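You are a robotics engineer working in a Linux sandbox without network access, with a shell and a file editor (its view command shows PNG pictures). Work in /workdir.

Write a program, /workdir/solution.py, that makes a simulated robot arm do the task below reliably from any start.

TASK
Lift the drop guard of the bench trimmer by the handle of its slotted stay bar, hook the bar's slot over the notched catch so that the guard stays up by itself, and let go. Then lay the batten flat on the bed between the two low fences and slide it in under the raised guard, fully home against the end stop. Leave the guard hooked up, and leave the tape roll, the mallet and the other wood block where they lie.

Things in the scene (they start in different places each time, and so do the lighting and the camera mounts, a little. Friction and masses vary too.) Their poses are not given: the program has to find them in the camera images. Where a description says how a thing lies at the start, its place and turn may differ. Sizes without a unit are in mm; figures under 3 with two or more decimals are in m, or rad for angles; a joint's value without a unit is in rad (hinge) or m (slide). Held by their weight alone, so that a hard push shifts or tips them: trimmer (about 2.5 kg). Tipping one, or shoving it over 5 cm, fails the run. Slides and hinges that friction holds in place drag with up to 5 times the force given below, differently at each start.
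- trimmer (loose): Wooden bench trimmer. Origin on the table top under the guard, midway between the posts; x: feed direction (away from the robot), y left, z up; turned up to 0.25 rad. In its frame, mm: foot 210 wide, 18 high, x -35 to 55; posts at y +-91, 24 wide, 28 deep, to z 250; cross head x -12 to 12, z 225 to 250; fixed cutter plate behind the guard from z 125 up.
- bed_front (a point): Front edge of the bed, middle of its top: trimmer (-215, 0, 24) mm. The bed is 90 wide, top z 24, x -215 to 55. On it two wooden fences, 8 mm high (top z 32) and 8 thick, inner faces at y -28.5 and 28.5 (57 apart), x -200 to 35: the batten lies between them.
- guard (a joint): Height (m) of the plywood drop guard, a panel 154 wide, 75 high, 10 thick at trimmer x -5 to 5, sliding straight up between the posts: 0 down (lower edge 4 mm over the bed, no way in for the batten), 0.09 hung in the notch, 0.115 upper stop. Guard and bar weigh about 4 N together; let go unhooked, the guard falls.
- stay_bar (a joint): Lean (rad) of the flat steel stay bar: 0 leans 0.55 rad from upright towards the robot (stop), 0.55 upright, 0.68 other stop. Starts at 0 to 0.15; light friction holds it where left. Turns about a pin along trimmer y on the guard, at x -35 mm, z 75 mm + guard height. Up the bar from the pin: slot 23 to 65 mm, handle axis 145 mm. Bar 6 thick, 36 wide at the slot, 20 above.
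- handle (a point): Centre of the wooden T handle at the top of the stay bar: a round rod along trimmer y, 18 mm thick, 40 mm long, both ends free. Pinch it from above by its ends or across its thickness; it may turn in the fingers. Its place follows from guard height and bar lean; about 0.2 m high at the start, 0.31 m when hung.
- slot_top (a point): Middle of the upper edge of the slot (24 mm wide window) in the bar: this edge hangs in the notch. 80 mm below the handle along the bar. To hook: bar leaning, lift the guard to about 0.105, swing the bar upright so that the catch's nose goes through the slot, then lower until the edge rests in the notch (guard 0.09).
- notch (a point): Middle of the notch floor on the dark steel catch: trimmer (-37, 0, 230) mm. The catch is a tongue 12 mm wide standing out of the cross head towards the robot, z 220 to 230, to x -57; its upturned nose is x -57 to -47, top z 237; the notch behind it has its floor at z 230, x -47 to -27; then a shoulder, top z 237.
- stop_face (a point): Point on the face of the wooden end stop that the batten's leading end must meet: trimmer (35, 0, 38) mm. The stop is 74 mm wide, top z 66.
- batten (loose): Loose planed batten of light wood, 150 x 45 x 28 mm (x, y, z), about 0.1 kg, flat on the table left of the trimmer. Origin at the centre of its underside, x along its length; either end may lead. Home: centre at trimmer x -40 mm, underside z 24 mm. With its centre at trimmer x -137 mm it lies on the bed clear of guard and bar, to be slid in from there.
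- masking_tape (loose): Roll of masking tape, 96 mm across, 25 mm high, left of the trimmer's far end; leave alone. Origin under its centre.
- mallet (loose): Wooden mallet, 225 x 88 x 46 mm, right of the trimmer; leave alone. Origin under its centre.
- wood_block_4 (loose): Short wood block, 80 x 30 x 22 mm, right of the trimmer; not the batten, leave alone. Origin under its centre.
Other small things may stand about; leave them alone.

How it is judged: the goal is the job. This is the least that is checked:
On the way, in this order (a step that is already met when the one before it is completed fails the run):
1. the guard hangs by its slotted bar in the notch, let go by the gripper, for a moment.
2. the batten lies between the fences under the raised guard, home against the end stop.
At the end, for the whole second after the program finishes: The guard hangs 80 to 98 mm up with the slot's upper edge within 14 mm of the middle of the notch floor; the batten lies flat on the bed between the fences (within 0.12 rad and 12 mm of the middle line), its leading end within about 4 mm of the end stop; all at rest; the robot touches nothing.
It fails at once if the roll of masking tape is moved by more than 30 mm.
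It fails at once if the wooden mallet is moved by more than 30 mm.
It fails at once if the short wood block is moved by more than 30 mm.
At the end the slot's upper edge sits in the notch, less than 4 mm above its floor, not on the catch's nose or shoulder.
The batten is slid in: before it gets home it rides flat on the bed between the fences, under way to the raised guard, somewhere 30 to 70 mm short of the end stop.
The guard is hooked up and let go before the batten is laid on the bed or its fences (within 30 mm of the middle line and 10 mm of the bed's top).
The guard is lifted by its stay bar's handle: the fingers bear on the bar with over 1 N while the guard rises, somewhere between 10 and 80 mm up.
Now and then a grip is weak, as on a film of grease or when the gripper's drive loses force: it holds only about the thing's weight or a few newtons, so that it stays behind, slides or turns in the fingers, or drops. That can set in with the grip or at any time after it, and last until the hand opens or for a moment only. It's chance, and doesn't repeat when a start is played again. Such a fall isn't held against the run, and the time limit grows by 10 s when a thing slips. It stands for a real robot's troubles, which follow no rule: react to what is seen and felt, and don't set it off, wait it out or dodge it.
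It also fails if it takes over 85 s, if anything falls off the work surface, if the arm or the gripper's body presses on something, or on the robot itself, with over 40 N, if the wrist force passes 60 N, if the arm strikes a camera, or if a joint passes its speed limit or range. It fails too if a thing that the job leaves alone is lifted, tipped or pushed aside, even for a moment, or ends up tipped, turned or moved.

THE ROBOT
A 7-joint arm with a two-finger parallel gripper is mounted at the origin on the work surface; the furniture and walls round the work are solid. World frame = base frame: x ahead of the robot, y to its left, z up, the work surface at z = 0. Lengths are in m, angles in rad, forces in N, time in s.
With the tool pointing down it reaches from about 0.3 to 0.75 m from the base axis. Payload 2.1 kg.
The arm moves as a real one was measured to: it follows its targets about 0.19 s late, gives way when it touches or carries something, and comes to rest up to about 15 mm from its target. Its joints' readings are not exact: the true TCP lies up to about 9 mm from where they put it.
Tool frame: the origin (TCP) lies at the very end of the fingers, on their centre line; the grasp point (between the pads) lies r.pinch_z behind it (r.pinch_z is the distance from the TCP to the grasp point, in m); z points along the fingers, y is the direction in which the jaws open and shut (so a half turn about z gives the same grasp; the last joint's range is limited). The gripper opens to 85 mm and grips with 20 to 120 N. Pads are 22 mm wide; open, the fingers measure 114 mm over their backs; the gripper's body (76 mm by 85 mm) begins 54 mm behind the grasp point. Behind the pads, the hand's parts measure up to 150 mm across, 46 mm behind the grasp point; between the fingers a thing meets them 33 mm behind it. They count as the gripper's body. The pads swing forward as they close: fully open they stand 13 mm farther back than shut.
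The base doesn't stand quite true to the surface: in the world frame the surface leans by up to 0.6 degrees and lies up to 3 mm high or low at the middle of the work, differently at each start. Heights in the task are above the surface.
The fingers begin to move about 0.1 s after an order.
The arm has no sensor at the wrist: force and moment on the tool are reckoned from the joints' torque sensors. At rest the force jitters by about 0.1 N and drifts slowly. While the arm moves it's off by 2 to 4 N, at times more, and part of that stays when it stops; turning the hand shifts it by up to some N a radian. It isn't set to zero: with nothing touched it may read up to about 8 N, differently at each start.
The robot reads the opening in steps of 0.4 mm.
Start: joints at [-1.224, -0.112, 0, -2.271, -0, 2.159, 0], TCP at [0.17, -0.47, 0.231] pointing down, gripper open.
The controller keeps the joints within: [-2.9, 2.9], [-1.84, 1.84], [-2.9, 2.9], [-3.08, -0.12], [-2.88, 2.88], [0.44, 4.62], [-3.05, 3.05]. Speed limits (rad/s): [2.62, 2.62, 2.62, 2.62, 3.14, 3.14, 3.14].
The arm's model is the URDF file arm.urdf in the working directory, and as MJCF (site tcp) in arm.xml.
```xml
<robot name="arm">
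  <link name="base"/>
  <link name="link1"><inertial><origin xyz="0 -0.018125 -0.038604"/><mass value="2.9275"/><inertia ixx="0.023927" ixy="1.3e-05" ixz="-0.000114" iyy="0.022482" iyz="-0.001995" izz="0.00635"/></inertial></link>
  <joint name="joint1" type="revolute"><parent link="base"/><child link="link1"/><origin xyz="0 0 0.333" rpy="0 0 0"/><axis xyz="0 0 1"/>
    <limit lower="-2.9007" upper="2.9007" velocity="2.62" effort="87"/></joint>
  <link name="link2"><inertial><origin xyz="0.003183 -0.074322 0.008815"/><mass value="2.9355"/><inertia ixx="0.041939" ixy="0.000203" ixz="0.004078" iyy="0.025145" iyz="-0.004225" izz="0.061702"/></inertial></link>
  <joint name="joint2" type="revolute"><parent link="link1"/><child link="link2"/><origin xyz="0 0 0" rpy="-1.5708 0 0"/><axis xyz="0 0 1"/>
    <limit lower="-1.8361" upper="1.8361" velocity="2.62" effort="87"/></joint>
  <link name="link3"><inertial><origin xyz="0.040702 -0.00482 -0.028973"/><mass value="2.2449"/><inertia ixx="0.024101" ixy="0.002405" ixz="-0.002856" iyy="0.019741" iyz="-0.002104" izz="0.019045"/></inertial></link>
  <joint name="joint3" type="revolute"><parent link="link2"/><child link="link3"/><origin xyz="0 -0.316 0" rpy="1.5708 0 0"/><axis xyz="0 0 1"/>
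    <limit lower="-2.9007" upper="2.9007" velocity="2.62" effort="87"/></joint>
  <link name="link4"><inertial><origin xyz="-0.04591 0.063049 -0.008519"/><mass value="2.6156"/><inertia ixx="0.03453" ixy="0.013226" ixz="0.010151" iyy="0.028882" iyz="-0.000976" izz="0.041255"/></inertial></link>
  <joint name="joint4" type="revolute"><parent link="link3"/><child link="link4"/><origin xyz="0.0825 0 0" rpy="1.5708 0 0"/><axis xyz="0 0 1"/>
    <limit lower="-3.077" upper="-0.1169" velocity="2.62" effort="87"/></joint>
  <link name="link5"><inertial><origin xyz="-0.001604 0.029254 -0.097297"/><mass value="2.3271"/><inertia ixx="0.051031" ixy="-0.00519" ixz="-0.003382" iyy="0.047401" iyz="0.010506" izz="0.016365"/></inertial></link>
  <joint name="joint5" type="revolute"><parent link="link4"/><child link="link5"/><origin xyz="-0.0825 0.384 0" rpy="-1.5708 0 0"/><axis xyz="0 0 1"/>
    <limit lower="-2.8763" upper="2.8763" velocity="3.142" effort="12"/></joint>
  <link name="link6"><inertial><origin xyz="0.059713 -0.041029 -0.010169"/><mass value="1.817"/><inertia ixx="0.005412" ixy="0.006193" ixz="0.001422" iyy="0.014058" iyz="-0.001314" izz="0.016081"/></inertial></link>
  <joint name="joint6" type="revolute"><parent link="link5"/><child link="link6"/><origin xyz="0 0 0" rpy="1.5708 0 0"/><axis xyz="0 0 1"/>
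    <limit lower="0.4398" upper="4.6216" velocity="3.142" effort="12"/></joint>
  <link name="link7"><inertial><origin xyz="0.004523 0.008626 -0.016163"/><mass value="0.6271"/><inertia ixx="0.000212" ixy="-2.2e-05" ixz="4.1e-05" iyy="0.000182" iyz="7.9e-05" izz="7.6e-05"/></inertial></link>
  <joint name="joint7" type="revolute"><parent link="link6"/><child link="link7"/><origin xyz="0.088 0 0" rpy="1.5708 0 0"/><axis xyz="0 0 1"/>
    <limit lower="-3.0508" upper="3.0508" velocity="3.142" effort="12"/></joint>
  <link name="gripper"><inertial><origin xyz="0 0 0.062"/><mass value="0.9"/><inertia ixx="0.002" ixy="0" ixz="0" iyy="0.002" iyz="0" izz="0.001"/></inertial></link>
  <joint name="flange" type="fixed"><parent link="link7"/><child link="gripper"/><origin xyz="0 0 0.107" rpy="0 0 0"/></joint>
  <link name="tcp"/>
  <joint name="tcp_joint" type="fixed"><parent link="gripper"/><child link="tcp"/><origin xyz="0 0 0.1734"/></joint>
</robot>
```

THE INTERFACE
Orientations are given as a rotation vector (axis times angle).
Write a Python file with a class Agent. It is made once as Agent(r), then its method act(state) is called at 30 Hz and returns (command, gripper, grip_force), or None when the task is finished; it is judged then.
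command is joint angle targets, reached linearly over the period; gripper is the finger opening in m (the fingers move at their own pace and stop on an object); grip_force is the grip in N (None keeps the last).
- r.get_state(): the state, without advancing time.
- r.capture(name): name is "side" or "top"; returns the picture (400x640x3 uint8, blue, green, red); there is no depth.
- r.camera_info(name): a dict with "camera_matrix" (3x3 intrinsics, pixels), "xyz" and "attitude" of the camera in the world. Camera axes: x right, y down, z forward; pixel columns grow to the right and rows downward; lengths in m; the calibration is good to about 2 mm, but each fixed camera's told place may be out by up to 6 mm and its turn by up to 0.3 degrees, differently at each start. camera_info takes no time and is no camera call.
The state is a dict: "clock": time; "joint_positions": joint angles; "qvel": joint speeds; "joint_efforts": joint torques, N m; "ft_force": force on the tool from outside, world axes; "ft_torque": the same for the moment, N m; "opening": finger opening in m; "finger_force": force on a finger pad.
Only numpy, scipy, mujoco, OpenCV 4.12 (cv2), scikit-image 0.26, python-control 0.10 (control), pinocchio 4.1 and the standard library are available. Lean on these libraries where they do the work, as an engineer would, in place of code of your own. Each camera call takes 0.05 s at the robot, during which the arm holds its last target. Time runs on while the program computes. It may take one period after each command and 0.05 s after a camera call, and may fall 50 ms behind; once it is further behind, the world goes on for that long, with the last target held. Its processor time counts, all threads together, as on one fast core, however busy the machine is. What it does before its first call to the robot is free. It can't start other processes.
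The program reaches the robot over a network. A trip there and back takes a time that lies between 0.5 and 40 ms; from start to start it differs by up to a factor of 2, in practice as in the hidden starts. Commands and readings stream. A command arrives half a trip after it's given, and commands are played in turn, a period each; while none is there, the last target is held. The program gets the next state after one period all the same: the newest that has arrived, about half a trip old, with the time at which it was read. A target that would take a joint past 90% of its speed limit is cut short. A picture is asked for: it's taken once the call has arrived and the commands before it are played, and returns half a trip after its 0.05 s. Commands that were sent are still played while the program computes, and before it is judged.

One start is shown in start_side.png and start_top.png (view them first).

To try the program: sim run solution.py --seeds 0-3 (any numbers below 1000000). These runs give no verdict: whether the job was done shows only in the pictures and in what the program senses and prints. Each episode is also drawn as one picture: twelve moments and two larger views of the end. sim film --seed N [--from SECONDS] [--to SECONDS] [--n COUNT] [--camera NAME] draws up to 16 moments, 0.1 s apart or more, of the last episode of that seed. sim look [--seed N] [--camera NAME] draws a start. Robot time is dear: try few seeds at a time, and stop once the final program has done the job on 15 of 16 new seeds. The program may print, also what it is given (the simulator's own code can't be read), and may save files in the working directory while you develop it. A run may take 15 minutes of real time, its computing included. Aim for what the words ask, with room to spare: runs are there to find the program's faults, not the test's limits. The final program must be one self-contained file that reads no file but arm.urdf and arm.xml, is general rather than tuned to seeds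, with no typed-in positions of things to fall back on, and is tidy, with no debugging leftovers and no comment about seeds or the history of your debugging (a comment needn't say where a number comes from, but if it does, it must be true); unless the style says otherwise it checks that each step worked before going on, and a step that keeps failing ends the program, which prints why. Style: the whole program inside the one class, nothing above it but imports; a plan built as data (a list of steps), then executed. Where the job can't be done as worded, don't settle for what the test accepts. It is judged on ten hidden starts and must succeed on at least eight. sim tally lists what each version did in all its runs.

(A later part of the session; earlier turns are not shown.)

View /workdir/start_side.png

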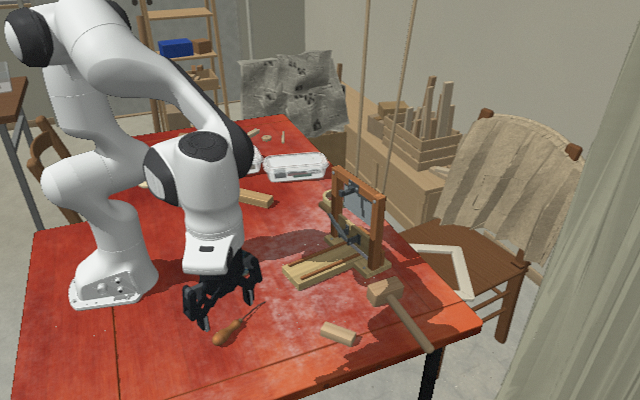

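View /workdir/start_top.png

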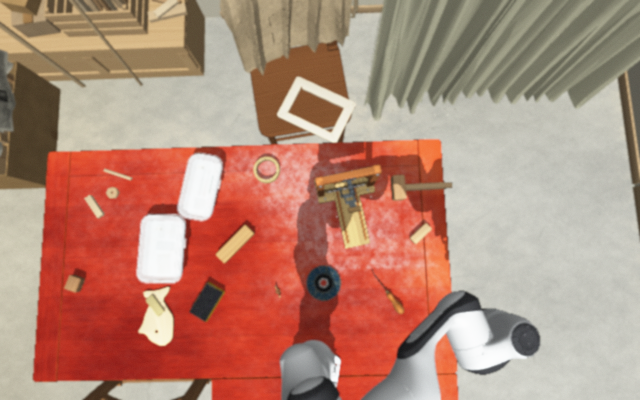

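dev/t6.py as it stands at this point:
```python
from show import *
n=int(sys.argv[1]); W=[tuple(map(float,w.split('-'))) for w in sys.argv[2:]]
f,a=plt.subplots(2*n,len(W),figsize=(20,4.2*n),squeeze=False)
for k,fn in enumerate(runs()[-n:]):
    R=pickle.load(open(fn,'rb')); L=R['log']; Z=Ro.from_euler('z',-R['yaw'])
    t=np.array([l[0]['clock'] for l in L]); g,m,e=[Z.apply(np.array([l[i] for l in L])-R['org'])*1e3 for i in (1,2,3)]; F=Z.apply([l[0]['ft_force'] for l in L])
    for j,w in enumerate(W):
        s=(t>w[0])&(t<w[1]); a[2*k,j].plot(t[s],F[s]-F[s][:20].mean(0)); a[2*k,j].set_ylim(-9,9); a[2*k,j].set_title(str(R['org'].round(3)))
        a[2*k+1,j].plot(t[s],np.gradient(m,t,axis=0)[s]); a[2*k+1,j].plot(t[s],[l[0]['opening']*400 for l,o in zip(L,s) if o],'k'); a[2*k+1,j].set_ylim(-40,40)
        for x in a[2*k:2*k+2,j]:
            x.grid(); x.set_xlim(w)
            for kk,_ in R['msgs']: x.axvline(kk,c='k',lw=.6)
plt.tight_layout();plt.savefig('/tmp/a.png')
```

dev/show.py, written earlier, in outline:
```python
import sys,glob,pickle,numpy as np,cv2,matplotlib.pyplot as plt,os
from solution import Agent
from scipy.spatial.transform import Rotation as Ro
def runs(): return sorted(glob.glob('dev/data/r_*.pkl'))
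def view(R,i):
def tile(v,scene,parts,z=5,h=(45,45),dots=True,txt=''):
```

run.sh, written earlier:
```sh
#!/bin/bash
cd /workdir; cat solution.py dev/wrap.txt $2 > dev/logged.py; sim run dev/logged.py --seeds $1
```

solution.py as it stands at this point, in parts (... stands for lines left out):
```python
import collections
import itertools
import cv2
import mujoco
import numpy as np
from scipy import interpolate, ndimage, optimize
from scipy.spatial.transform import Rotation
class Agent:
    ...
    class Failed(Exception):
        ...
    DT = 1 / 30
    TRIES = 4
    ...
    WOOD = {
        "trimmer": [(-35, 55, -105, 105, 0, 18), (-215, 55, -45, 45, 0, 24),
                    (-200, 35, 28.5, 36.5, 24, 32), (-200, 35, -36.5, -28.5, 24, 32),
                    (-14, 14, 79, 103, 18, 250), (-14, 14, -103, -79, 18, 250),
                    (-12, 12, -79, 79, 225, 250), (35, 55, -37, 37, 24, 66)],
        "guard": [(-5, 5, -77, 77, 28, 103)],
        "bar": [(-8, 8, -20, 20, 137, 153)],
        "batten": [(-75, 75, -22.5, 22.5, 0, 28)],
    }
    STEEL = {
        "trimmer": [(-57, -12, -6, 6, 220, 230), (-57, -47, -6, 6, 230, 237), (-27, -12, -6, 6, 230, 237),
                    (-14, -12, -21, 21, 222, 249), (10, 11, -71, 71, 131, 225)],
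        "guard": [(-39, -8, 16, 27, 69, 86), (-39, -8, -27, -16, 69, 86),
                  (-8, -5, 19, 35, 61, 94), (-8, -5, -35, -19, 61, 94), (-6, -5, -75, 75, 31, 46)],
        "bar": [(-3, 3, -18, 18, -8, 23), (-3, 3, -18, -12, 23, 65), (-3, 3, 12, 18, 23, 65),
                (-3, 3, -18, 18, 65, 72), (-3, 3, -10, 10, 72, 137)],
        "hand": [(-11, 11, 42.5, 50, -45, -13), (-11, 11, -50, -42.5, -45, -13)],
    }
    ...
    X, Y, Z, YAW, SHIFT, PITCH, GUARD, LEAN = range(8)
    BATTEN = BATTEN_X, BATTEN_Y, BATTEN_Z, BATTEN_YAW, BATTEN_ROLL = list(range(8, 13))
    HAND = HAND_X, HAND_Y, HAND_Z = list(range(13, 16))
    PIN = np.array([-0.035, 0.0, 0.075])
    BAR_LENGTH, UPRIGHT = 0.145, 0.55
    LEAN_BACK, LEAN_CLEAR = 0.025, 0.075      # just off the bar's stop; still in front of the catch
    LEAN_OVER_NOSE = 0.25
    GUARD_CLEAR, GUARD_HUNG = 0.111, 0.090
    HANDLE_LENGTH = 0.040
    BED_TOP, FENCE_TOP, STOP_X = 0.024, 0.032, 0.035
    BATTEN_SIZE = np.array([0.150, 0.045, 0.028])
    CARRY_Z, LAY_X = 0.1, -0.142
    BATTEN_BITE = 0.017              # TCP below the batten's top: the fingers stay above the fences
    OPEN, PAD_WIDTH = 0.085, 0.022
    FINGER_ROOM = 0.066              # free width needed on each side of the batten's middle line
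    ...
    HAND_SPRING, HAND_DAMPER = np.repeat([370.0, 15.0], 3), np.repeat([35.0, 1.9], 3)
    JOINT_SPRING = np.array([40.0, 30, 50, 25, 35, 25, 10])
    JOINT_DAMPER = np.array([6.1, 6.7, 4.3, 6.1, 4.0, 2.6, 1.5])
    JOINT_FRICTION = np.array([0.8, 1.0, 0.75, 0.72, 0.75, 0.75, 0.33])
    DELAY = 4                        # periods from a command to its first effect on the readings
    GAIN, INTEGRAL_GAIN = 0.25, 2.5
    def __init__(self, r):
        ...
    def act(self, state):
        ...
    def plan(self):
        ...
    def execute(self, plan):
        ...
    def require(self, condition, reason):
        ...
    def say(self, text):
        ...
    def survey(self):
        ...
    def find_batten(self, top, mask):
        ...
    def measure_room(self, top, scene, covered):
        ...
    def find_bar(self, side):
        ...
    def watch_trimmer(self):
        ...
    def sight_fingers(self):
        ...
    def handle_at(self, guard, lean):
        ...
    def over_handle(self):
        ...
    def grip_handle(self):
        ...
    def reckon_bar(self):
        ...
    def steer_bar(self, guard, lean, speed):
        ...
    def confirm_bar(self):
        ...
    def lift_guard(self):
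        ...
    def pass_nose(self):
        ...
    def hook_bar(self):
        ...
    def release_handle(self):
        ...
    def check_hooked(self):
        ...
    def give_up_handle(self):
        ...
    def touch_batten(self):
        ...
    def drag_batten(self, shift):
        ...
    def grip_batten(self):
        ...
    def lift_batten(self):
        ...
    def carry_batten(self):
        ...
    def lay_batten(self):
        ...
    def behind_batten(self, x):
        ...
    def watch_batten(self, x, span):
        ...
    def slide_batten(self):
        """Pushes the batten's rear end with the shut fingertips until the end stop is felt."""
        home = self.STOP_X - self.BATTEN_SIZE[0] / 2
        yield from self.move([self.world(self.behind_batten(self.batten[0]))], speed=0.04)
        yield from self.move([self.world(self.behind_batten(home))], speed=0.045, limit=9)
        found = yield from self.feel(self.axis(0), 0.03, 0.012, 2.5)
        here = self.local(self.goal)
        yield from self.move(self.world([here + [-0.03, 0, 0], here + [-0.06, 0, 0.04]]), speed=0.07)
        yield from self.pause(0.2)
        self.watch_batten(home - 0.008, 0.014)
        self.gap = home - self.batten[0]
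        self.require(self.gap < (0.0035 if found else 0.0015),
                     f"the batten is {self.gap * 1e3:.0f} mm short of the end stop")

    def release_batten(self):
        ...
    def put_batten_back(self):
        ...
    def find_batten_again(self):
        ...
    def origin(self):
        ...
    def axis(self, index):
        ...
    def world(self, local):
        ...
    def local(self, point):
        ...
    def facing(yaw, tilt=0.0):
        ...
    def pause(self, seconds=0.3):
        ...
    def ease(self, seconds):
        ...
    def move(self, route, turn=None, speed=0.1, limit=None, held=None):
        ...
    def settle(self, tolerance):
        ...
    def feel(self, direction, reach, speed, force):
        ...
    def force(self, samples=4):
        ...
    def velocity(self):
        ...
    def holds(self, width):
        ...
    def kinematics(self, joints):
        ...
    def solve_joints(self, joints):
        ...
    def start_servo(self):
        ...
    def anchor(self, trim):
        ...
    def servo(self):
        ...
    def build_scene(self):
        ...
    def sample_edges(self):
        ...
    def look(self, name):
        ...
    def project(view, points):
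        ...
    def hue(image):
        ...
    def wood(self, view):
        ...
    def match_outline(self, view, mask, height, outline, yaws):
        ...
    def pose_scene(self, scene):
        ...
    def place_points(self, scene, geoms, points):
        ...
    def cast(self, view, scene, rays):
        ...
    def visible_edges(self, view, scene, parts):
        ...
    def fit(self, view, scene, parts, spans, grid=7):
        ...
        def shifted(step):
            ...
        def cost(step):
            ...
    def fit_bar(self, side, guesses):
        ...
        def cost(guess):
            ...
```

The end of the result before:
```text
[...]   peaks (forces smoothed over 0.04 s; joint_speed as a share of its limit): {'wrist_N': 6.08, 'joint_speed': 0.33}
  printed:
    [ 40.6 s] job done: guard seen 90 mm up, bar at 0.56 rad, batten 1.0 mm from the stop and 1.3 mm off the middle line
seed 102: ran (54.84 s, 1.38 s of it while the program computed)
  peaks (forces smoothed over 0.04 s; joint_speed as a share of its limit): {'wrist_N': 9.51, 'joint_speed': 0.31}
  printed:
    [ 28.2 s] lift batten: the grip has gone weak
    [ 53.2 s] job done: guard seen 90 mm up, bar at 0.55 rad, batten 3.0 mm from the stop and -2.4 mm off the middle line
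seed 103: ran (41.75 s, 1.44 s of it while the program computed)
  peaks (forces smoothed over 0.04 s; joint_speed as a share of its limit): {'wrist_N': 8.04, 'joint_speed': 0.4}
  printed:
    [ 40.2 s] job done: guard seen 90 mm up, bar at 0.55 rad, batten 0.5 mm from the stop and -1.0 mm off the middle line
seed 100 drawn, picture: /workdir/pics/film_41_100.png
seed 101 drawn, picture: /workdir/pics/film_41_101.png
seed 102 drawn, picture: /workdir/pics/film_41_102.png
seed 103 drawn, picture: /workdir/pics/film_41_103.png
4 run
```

```bash
cd /workdir; dev/run.sh 102 | cut -c1-170 | tail -14; python dev/t6.py 1 28-43; python - <<'E'
import sys; sys.path.insert(0,'dev')
from show import *
R=pickle.load(open(runs()[-1],'rb')); F=[f for f in R['fits'] if f['parts']==['batten']][-3]; G=[f for f in R['fits'] if f['parts']==['trimmer']][-1]
v=view(R,F['view']); sheet([tile(v,F['out'],['batten'],z=12,h=(40,25),dots=d) for d in (0,1)]+[tile(v,G['out'],['trimmer'],z=6,h=(80,50),dots=d) for d in (0,1)],2,'/tmp/b.png')
E
```

View /tmp/b.png

View /tmp/a.png

```text
           ~~~~^^^^^^^^^^^^^^^^^^^^^^^^^
      File "/workdir/dev/logged.py", line 134, in execute
        yield from step.action()
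      File "/workdir/dev/logged.py", line 175, in survey
        self.find_bar(side)
        ~~~~~~~~~~~~~^^^^^^
      File "/workdir/dev/logged.py", line 220, in find_bar
        guard, self.lean = self.fit_bar(side, down + hung)
                           ~~~~~~~~~~~~^^^^^^^^^^^^^^^^^^^
      File "/workdir/dev/logged.py", line 816, in fit_bar
        print('      bar %.1f %.3f (reckoned %.1f %.3f) shift %.1f (%.2fs)'%(o[0]*1e3,o[1],getattr(s,'guard',0)*1e3,getattr(s,'lean',0),s.seen['side'][4]*1e3,time.process
                                                                                           ~~~~~~~~~~~~~~~~~~~~^~~~
    TypeError: unsupported operand type(s) for *: 'NoneType' and 'float'
1 run
Traceback (most recent call last):
  File "/workdir/dev/t6.py", line 6, in <module>
    t=np.array([l[0]['clock'] for l in L]); g,m,e=[Z.apply(np.array([l[i] for l in L])-R['org'])*1e3 for i in (1,2,3)]; F=Z.apply([l[0]['ft_force'] for l in L])
                                                           ~~~~~~~~~~~~~~~~~~~~~~~~~~~^~~~~~~~~
ValueError: operands could not be broadcast together with shapes (0,) (3,) 
Traceback (most recent call last):
  File "<stdin>", line 3, in <module>
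IndexError: list index out of range
```

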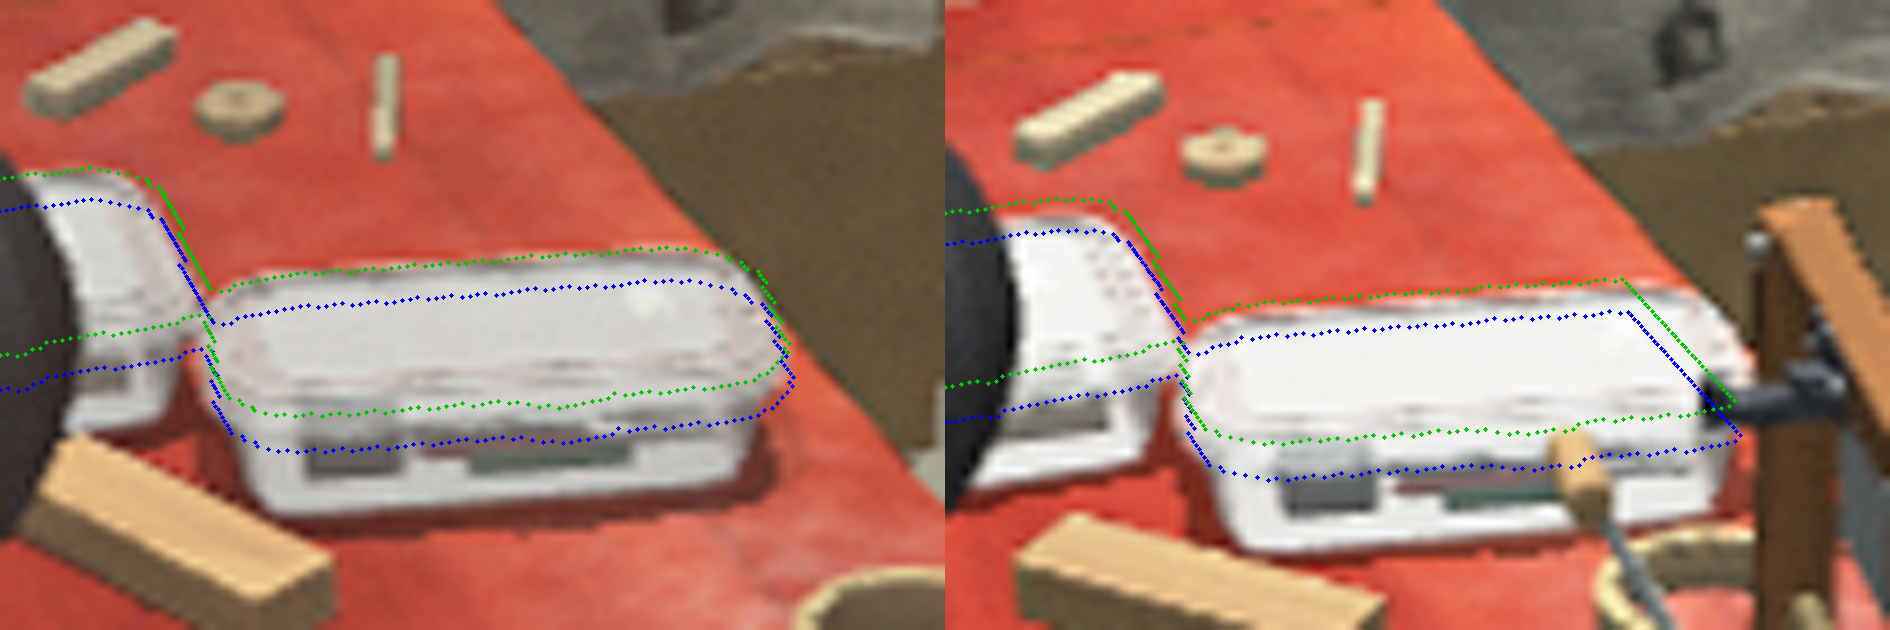

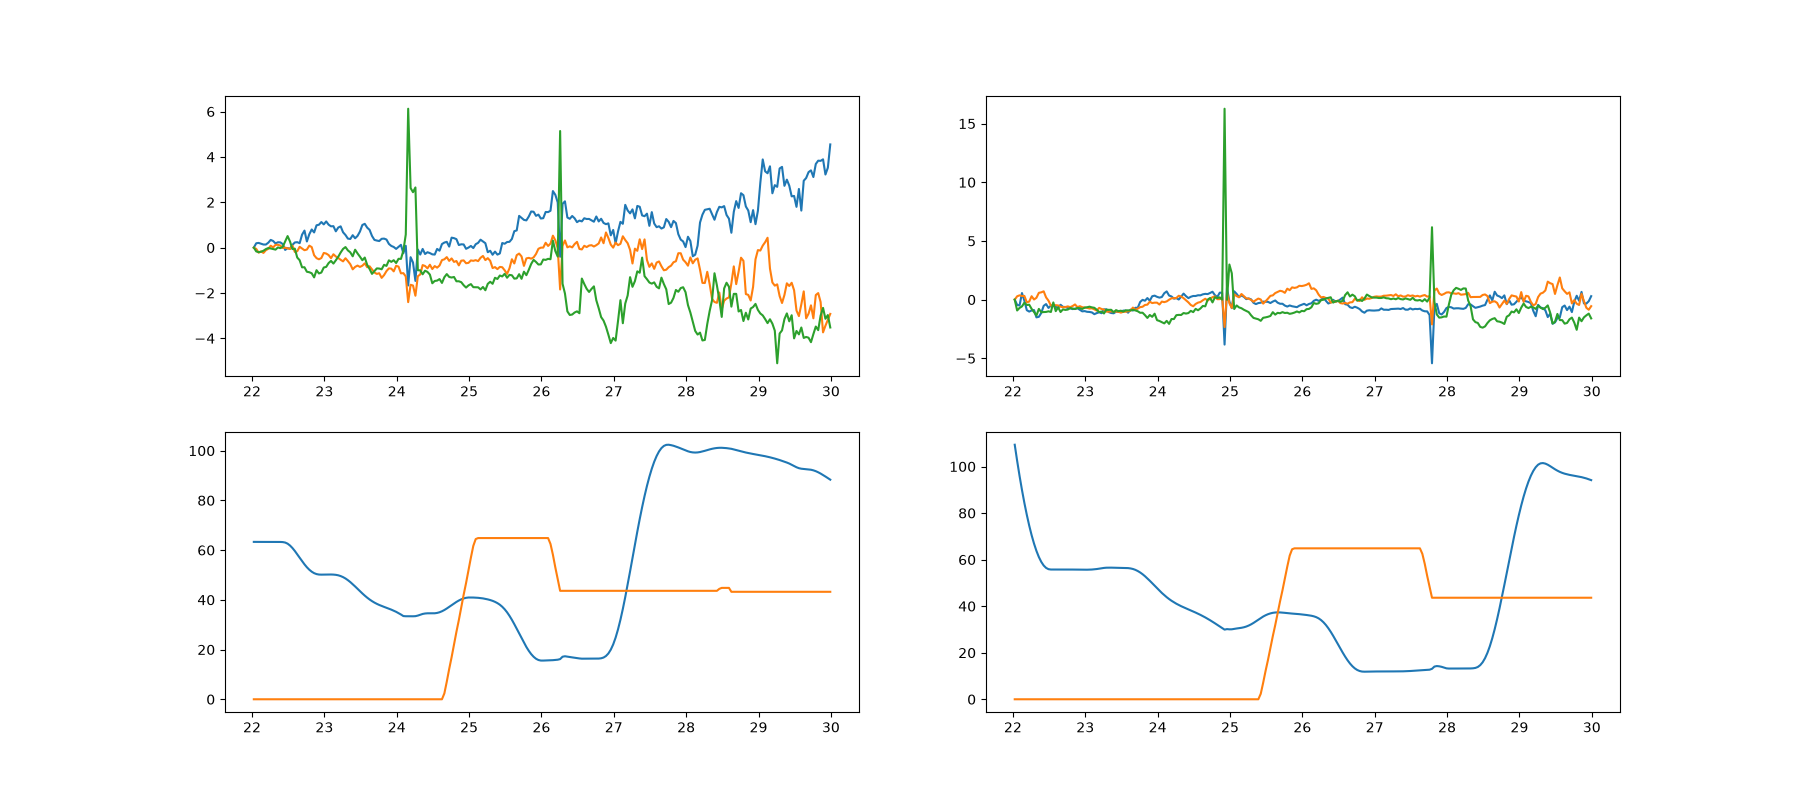

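```bash
cd /workdir; sed -i "s/getattr(s,'guard',0)/(s.guard or 0)/g; s/getattr(s,'lean',0)/(s.lean or 0)/g" dev/wrap.txt; sed -i "s/not hasattr(s,'tcp_from_handle')/s.tcp_from_handle is None/" dev/fault.txt; dev/run.sh 102 | cut -c1-200 | tail -14; python dev/t6.py 1 28-43; python - <<'E'
import sys; sys.path.insert(0,'dev')
from show import *
R=pickle.load(open(runs()[-1],'rb')); F=[f for f in R['fits'] if f['parts']==['batten']][-3]; G=[f for f in R['fits'] if f['parts']==['trimmer']][-1]
v=view(R,F['view']); sheet([tile(v,F['out'],['batten'],z=12,h=(40,25),dots=d) for d in (0,1)]+[tile(v,G['out'],['trimmer'],z=6,h=(80,50),dots=d) for d in (0,1)],2,'/tmp/b.png')
E
```

View /tmp/b.png

View /tmp/a.png

```text
          bar 91.0 0.551 (reckoned 111.0 0.550) shift 0.1 (0.22s)
          feel True [-221.1  390.3   33.3]
          feel True [-141.9    0.2   37.9]
          fit side ['batten'] [-142.    0.    0.] -> [-148.9   -3.5   31.5] q 0.64 (0.05s)
          fit side ['batten'] [-142.   12.    0.] -> [-153.5    2.4    7.7] q 0.42 (0.06s)
          fit side ['batten'] [-142.  -12.    0.] -> [-150.4  -15.7    7.4] q 0.47 (0.05s)
          feel True [-124.1    0.2   37.1]
          fit side ['batten'] [-48.   0.   0.] -> [-43.1  -2.2 -18.6] q 0.44 (0.05s)
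          fit side ['batten'] [-48.  12.   0.] -> [-45.9  -1.   80.6] q 0.36 (0.06s)
          fit side ['batten'] [-48. -12.   0.] -> [-44.9  -9.4   3.7] q 0.37 (0.06s)
          bar 91.0 0.551 (reckoned 91.0 0.551) shift 0.3 (0.21s)
    [ 42.9 s] !!! job done: guard seen 91 mm up, bar at 0.55 rad, batten 3.1 mm from the stop and -2.2 mm off the middle line   | tcp [-184.7   -0.5   76.8] org [ 656.  -169.5   -3.1] g 91.0 lean 0.55
seed 102 drawn, picture: /workdir/pics/film_43_102.png
1 run
```

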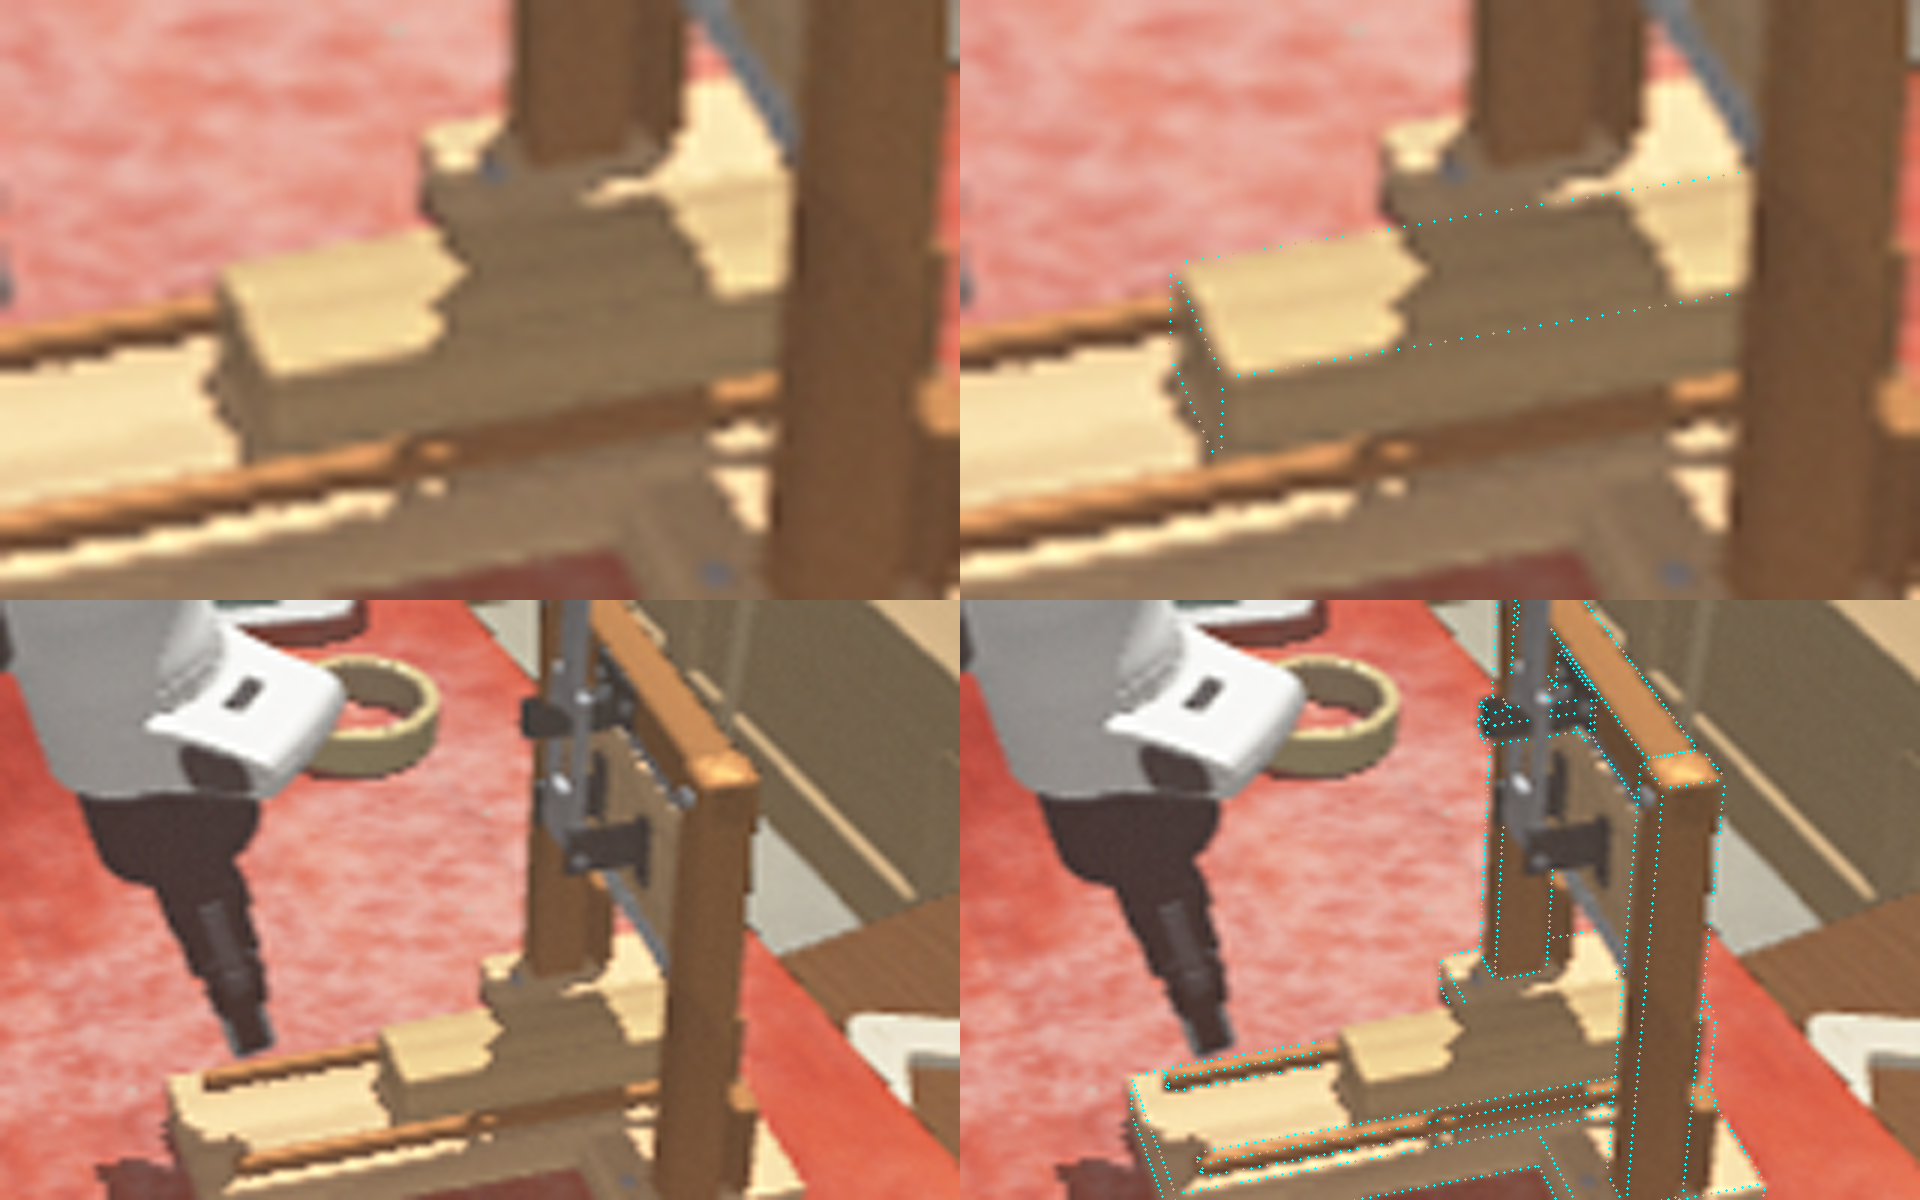

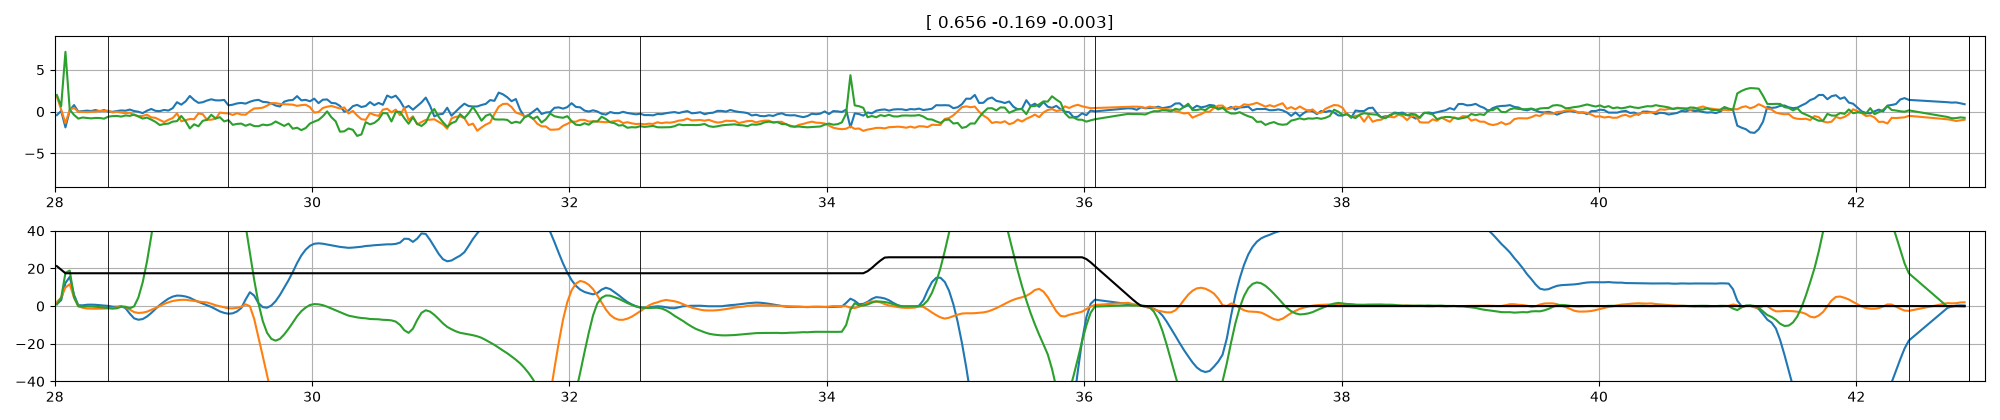

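```bash
cd /workdir; python - <<'E'
s=open('solution.py').read()
a='''        self.require(self.gap < (0.0035 if found else 0.0015),
                     f"the batten is {self.gap * 1e3:.0f} mm short of the end stop")'''
assert a in s
s=s.replace(a,'''        allowed = 0.005 if found else 0.0015      # shadows can make the gap look a pixel wider
        self.require(self.gap < allowed, f"the batten is {self.gap * 1e3:.0f} mm short of the end stop")''')
open('solution.py','w').write(s)
E
sim run solution.py --seeds 200-203 | grep -v ": done$\|printed:" | tee dev/final2.txt; sim run solution.py --seeds 204-207 | grep -v ": done$\|printed:" | tee -a dev/final2.txt
```

```text
seed 200: ran (39.51 s, 1.38 s of it while the program computed)
  peaks (forces smoothed over 0.04 s; joint_speed as a share of its limit): {'wrist_N': 6.96, 'joint_speed': 0.34}
    [ 37.9 s] job done: guard seen 88 mm up, bar at 0.57 rad, batten 1.1 mm from the stop and -1.2 mm off the middle line
seed 201: ran (44.05 s, 1.56 s of it while the program computed)
  peaks (forces smoothed over 0.04 s; joint_speed as a share of its limit): {'wrist_N': 7.93, 'joint_speed': 0.34}
    [ 42.5 s] job done: guard seen 90 mm up, bar at 0.57 rad, batten 0.3 mm from the stop and -1.5 mm off the middle line
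seed 202: ran (42.51 s, 1.52 s of it while the program computed)
  peaks (forces smoothed over 0.04 s; joint_speed as a share of its limit): {'wrist_N': 7.32, 'joint_speed': 0.35}
    [ 40.9 s] job done: guard seen 88 mm up, bar at 0.56 rad, batten 0.7 mm from the stop and -0.2 mm off the middle line
seed 203: ran (44.17 s, 1.24 s of it while the program computed)
  peaks (forces smoothed over 0.04 s; joint_speed as a share of its limit): {'wrist_N': 7.14, 'joint_speed': 0.3}
    [ 42.6 s] job done: guard seen 92 mm up, bar at 0.56 rad, batten 1.7 mm from the stop and 1.5 mm off the middle line
seed 200 drawn, picture: /workdir/pics/film_47_200.png
seed 201 drawn, picture: /workdir/pics/film_47_201.png
seed 202 drawn, picture: /workdir/pics/film_47_202.png
seed 203 drawn, picture: /workdir/pics/film_47_203.png
4 run
seed 204: ran (53.23 s, 1.3 s of it while the program computed)
  peaks (forces smoothed over 0.04 s; joint_speed as a share of its limit): {'wrist_N': 11.47, 'joint_speed': 0.33}
    [ 27.7 s] lift batten: the grip has gone weak
    [ 51.6 s] job done: guard seen 90 mm up, bar at 0.57 rad, batten 1.6 mm from the stop and 0.4 mm off the middle line
seed 205: ran (79.31 s, 1.82 s of it while the program computed)
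  peaks (forces smoothed over 0.04 s; joint_speed as a share of its limit): {'wrist_N': 13.51, 'joint_speed': 0.46}
    [ 33.8 s] lay batten: the batten lies on a fence
    [ 44.0 s] grip batten: the hand ran into something
    [ 54.3 s] grip batten: the hand ran into something
    [ 64.5 s] grip batten: the hand ran into something
    [ 74.8 s] grip batten: the hand ran into something
    [ 77.8 s] giving up on 'grip batten': failed 4 times: the hand ran into something
seed 206: ran (54.38 s, 1.33 s of it while the program computed)
  peaks (forces smoothed over 0.04 s; joint_speed as a share of its limit): {'wrist_N': 6.24, 'joint_speed': 0.59}
    [ 25.8 s] touch batten: it lay on edge or left no room for the fingers, and was dragged aside
    [ 52.8 s] job done: guard seen 90 mm up, bar at 0.56 rad, batten 2.0 mm from the stop and -0.1 mm off the middle line
seed 207: ran (42.13 s, 1.38 s of it while the program computed)
  peaks (forces smoothed over 0.04 s; joint_speed as a share of its limit): {'wrist_N': 7.16, 'joint_speed': 0.37}
    [ 40.6 s] job done: guard seen 89 mm up, bar at 0.54 rad, batten 1.4 mm from the stop and -1.0 mm off the middle line
seed 204 drawn, picture: /workdir/pics/film_51_204.png
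seed 205 drawn, picture: /workdir/pics/film_51_205.png
seed 206 drawn, picture: /workdir/pics/film_51_206.png
seed 207 drawn, picture: /workdir/pics/film_51_207.png
4 run
```

```bash
cd /workdir; sim film --seed 205 --from 27 --to 34 --n 12; sim film --seed 205 --from 33.5 --to 44 --n 4;  sim film --seed 205 --from 38.2 --to 38.4 --n 1 --camera top
```

View /workdir/pics/film_51_205.png

```text
picture: /workdir/pics/part_2_205.png
picture: /workdir/pics/part_3_205.png
picture: /workdir/pics/part_4_205.png
```

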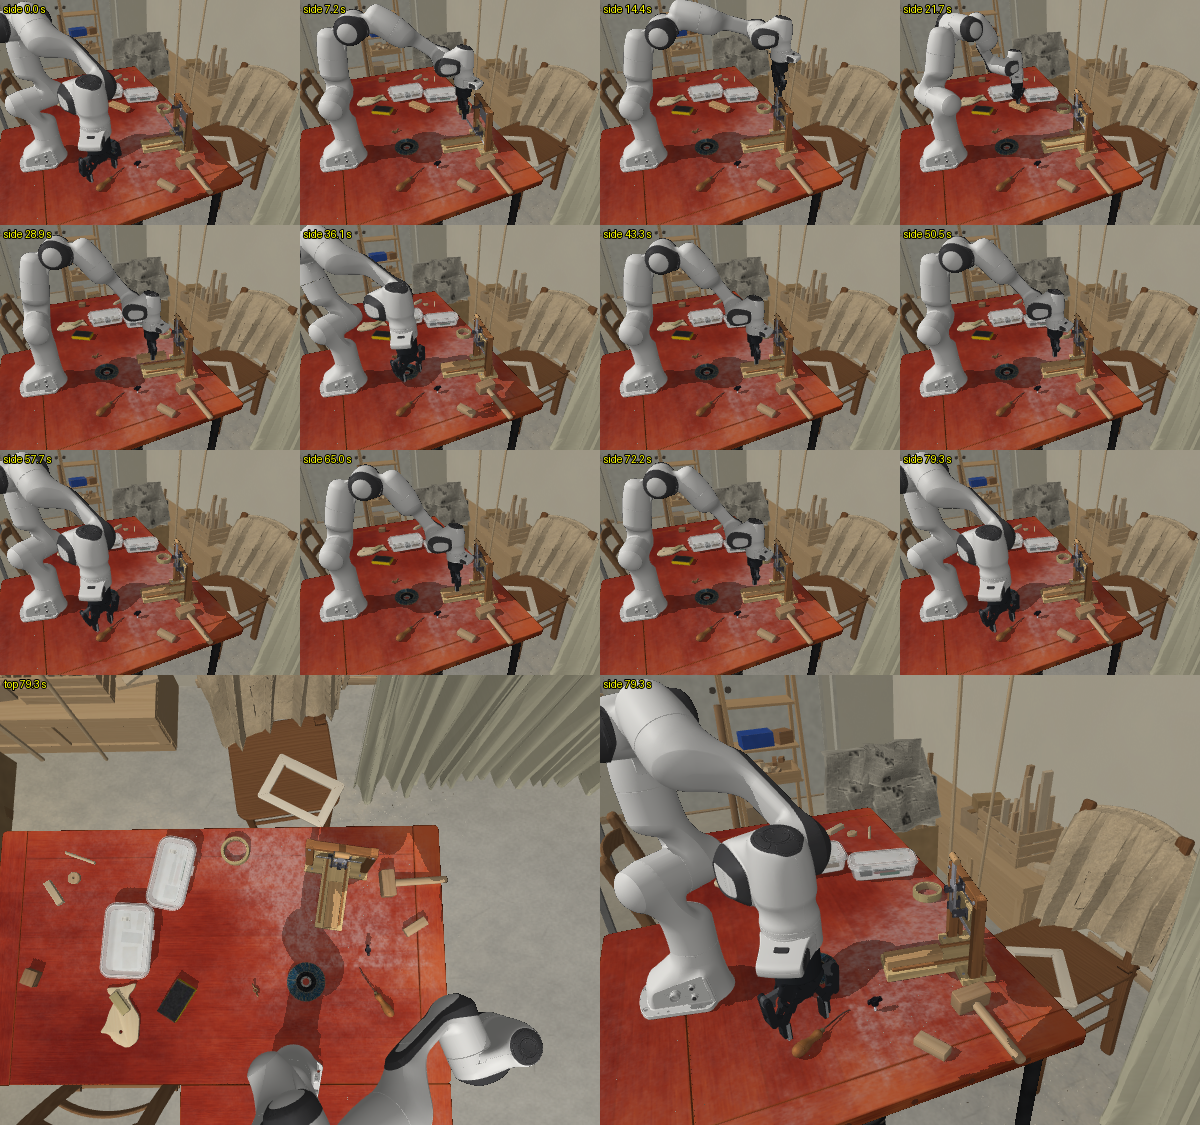

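```bash
cd /workdir; cat > dev/stop.txt <<'E'

Logged = Agent
class Agent(Logged):
    def act(s,st):
        if sum('ran into' in m for _,m in s.msgs)>=1: s.script=iter(())
        return super().act(st)
E
dev/run.sh 205 dev/stop.txt | cut -c1-200 | tail -22; python - <<'E'
import sys; sys.path.insert(0,'dev')
from show import *
R=pickle.load(open(runs()[-1],'rb')); F=[f for f in R['fits'] if f['parts']==['batten']]
T=[tile(view(R,F[1]['view']),F[1]['out'],['batten'],z=9,h=(36,30),dots=0)]+[tile(view(R,f['view']),f['out'],['batten'],z=9,h=(36,30),txt='%.2f'%f['q']) for f in F[1:5]]+[tile(view(R,F[4]['view']),F[4]['out'],['batten'],z=9,h=(36,30),dots=0)]
sheet(T,3,'/tmp/b.png')
E
```

View /tmp/b.png

```text
seed 205: ran (45.44 s, 1.32 s of it while the program computed)
  peaks (forces smoothed over 0.04 s; joint_speed as a share of its limit): {'wrist_N': 12.78, 'joint_speed': 0.44}
  printed:
          bar -1.5 0.034 (reckoned 0.0 0.000) shift 0.0 (0.17s)
          fit top ['batten'] [-274.3  435.2 2363.1] -> [-276.1  437.1 2310.7] q 0.87 (0.05s)
          fit side ['hand'] [544.  230.7] -> [538.5 235.7] q 0.64 (0.03s)
          bar -2.0 0.030 (reckoned 0.0 0.034) shift 0.5 (0.08s)
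          bar 109.5 0.085 (reckoned 112.0 0.067) shift 0.4 (0.27s)
          bar 107.5 0.250 (reckoned 110.8 0.243) shift 0.3 (0.26s)
          feel True [-31.7  -1.5 287.5]
          bar 88.0 0.561 (reckoned 111.0 0.550) shift 0.3 (0.27s)
          feel True [-273.9  438.9   27.4]
          feel True [-141.7    0.2   33.8]
          fit side ['batten'] [-142.    0.    0.] -> [-145.3   -3.1   11.9] q 0.49 (0.06s)
          fit side ['batten'] [-142.   12.    0.] -> [-147.1  -11.1   -2.1] q 0.47 (0.07s)
          fit side ['batten'] [-142.  -12.    0.] -> [-146.1   -9.    20.1] q 0.51 (0.06s)
    [ 33.9 s] !!! lay batten: the batten lies on a fence   | tcp [-243.8   -6.9   61. ] org [ 652.  -149.7    3.6] g 88.0 lean 0.561 op 53.1
          fit top ['batten'] [-142.8   -1.7 3143.1] -> [-144.3    5.6 3135.2] q 0.31 (0.08s)
          feel True [-144.5    5.4   50.7]
    [ 44.1 s] !!! grip batten: the hand ran into something   | tcp [-142.6    4.6   44.5] org [ 652.  -149.7    3.6] g 88.0 lean 0.561 op 64.8
seed 205 drawn, picture: /workdir/pics/film_52_205.png
1 run
```

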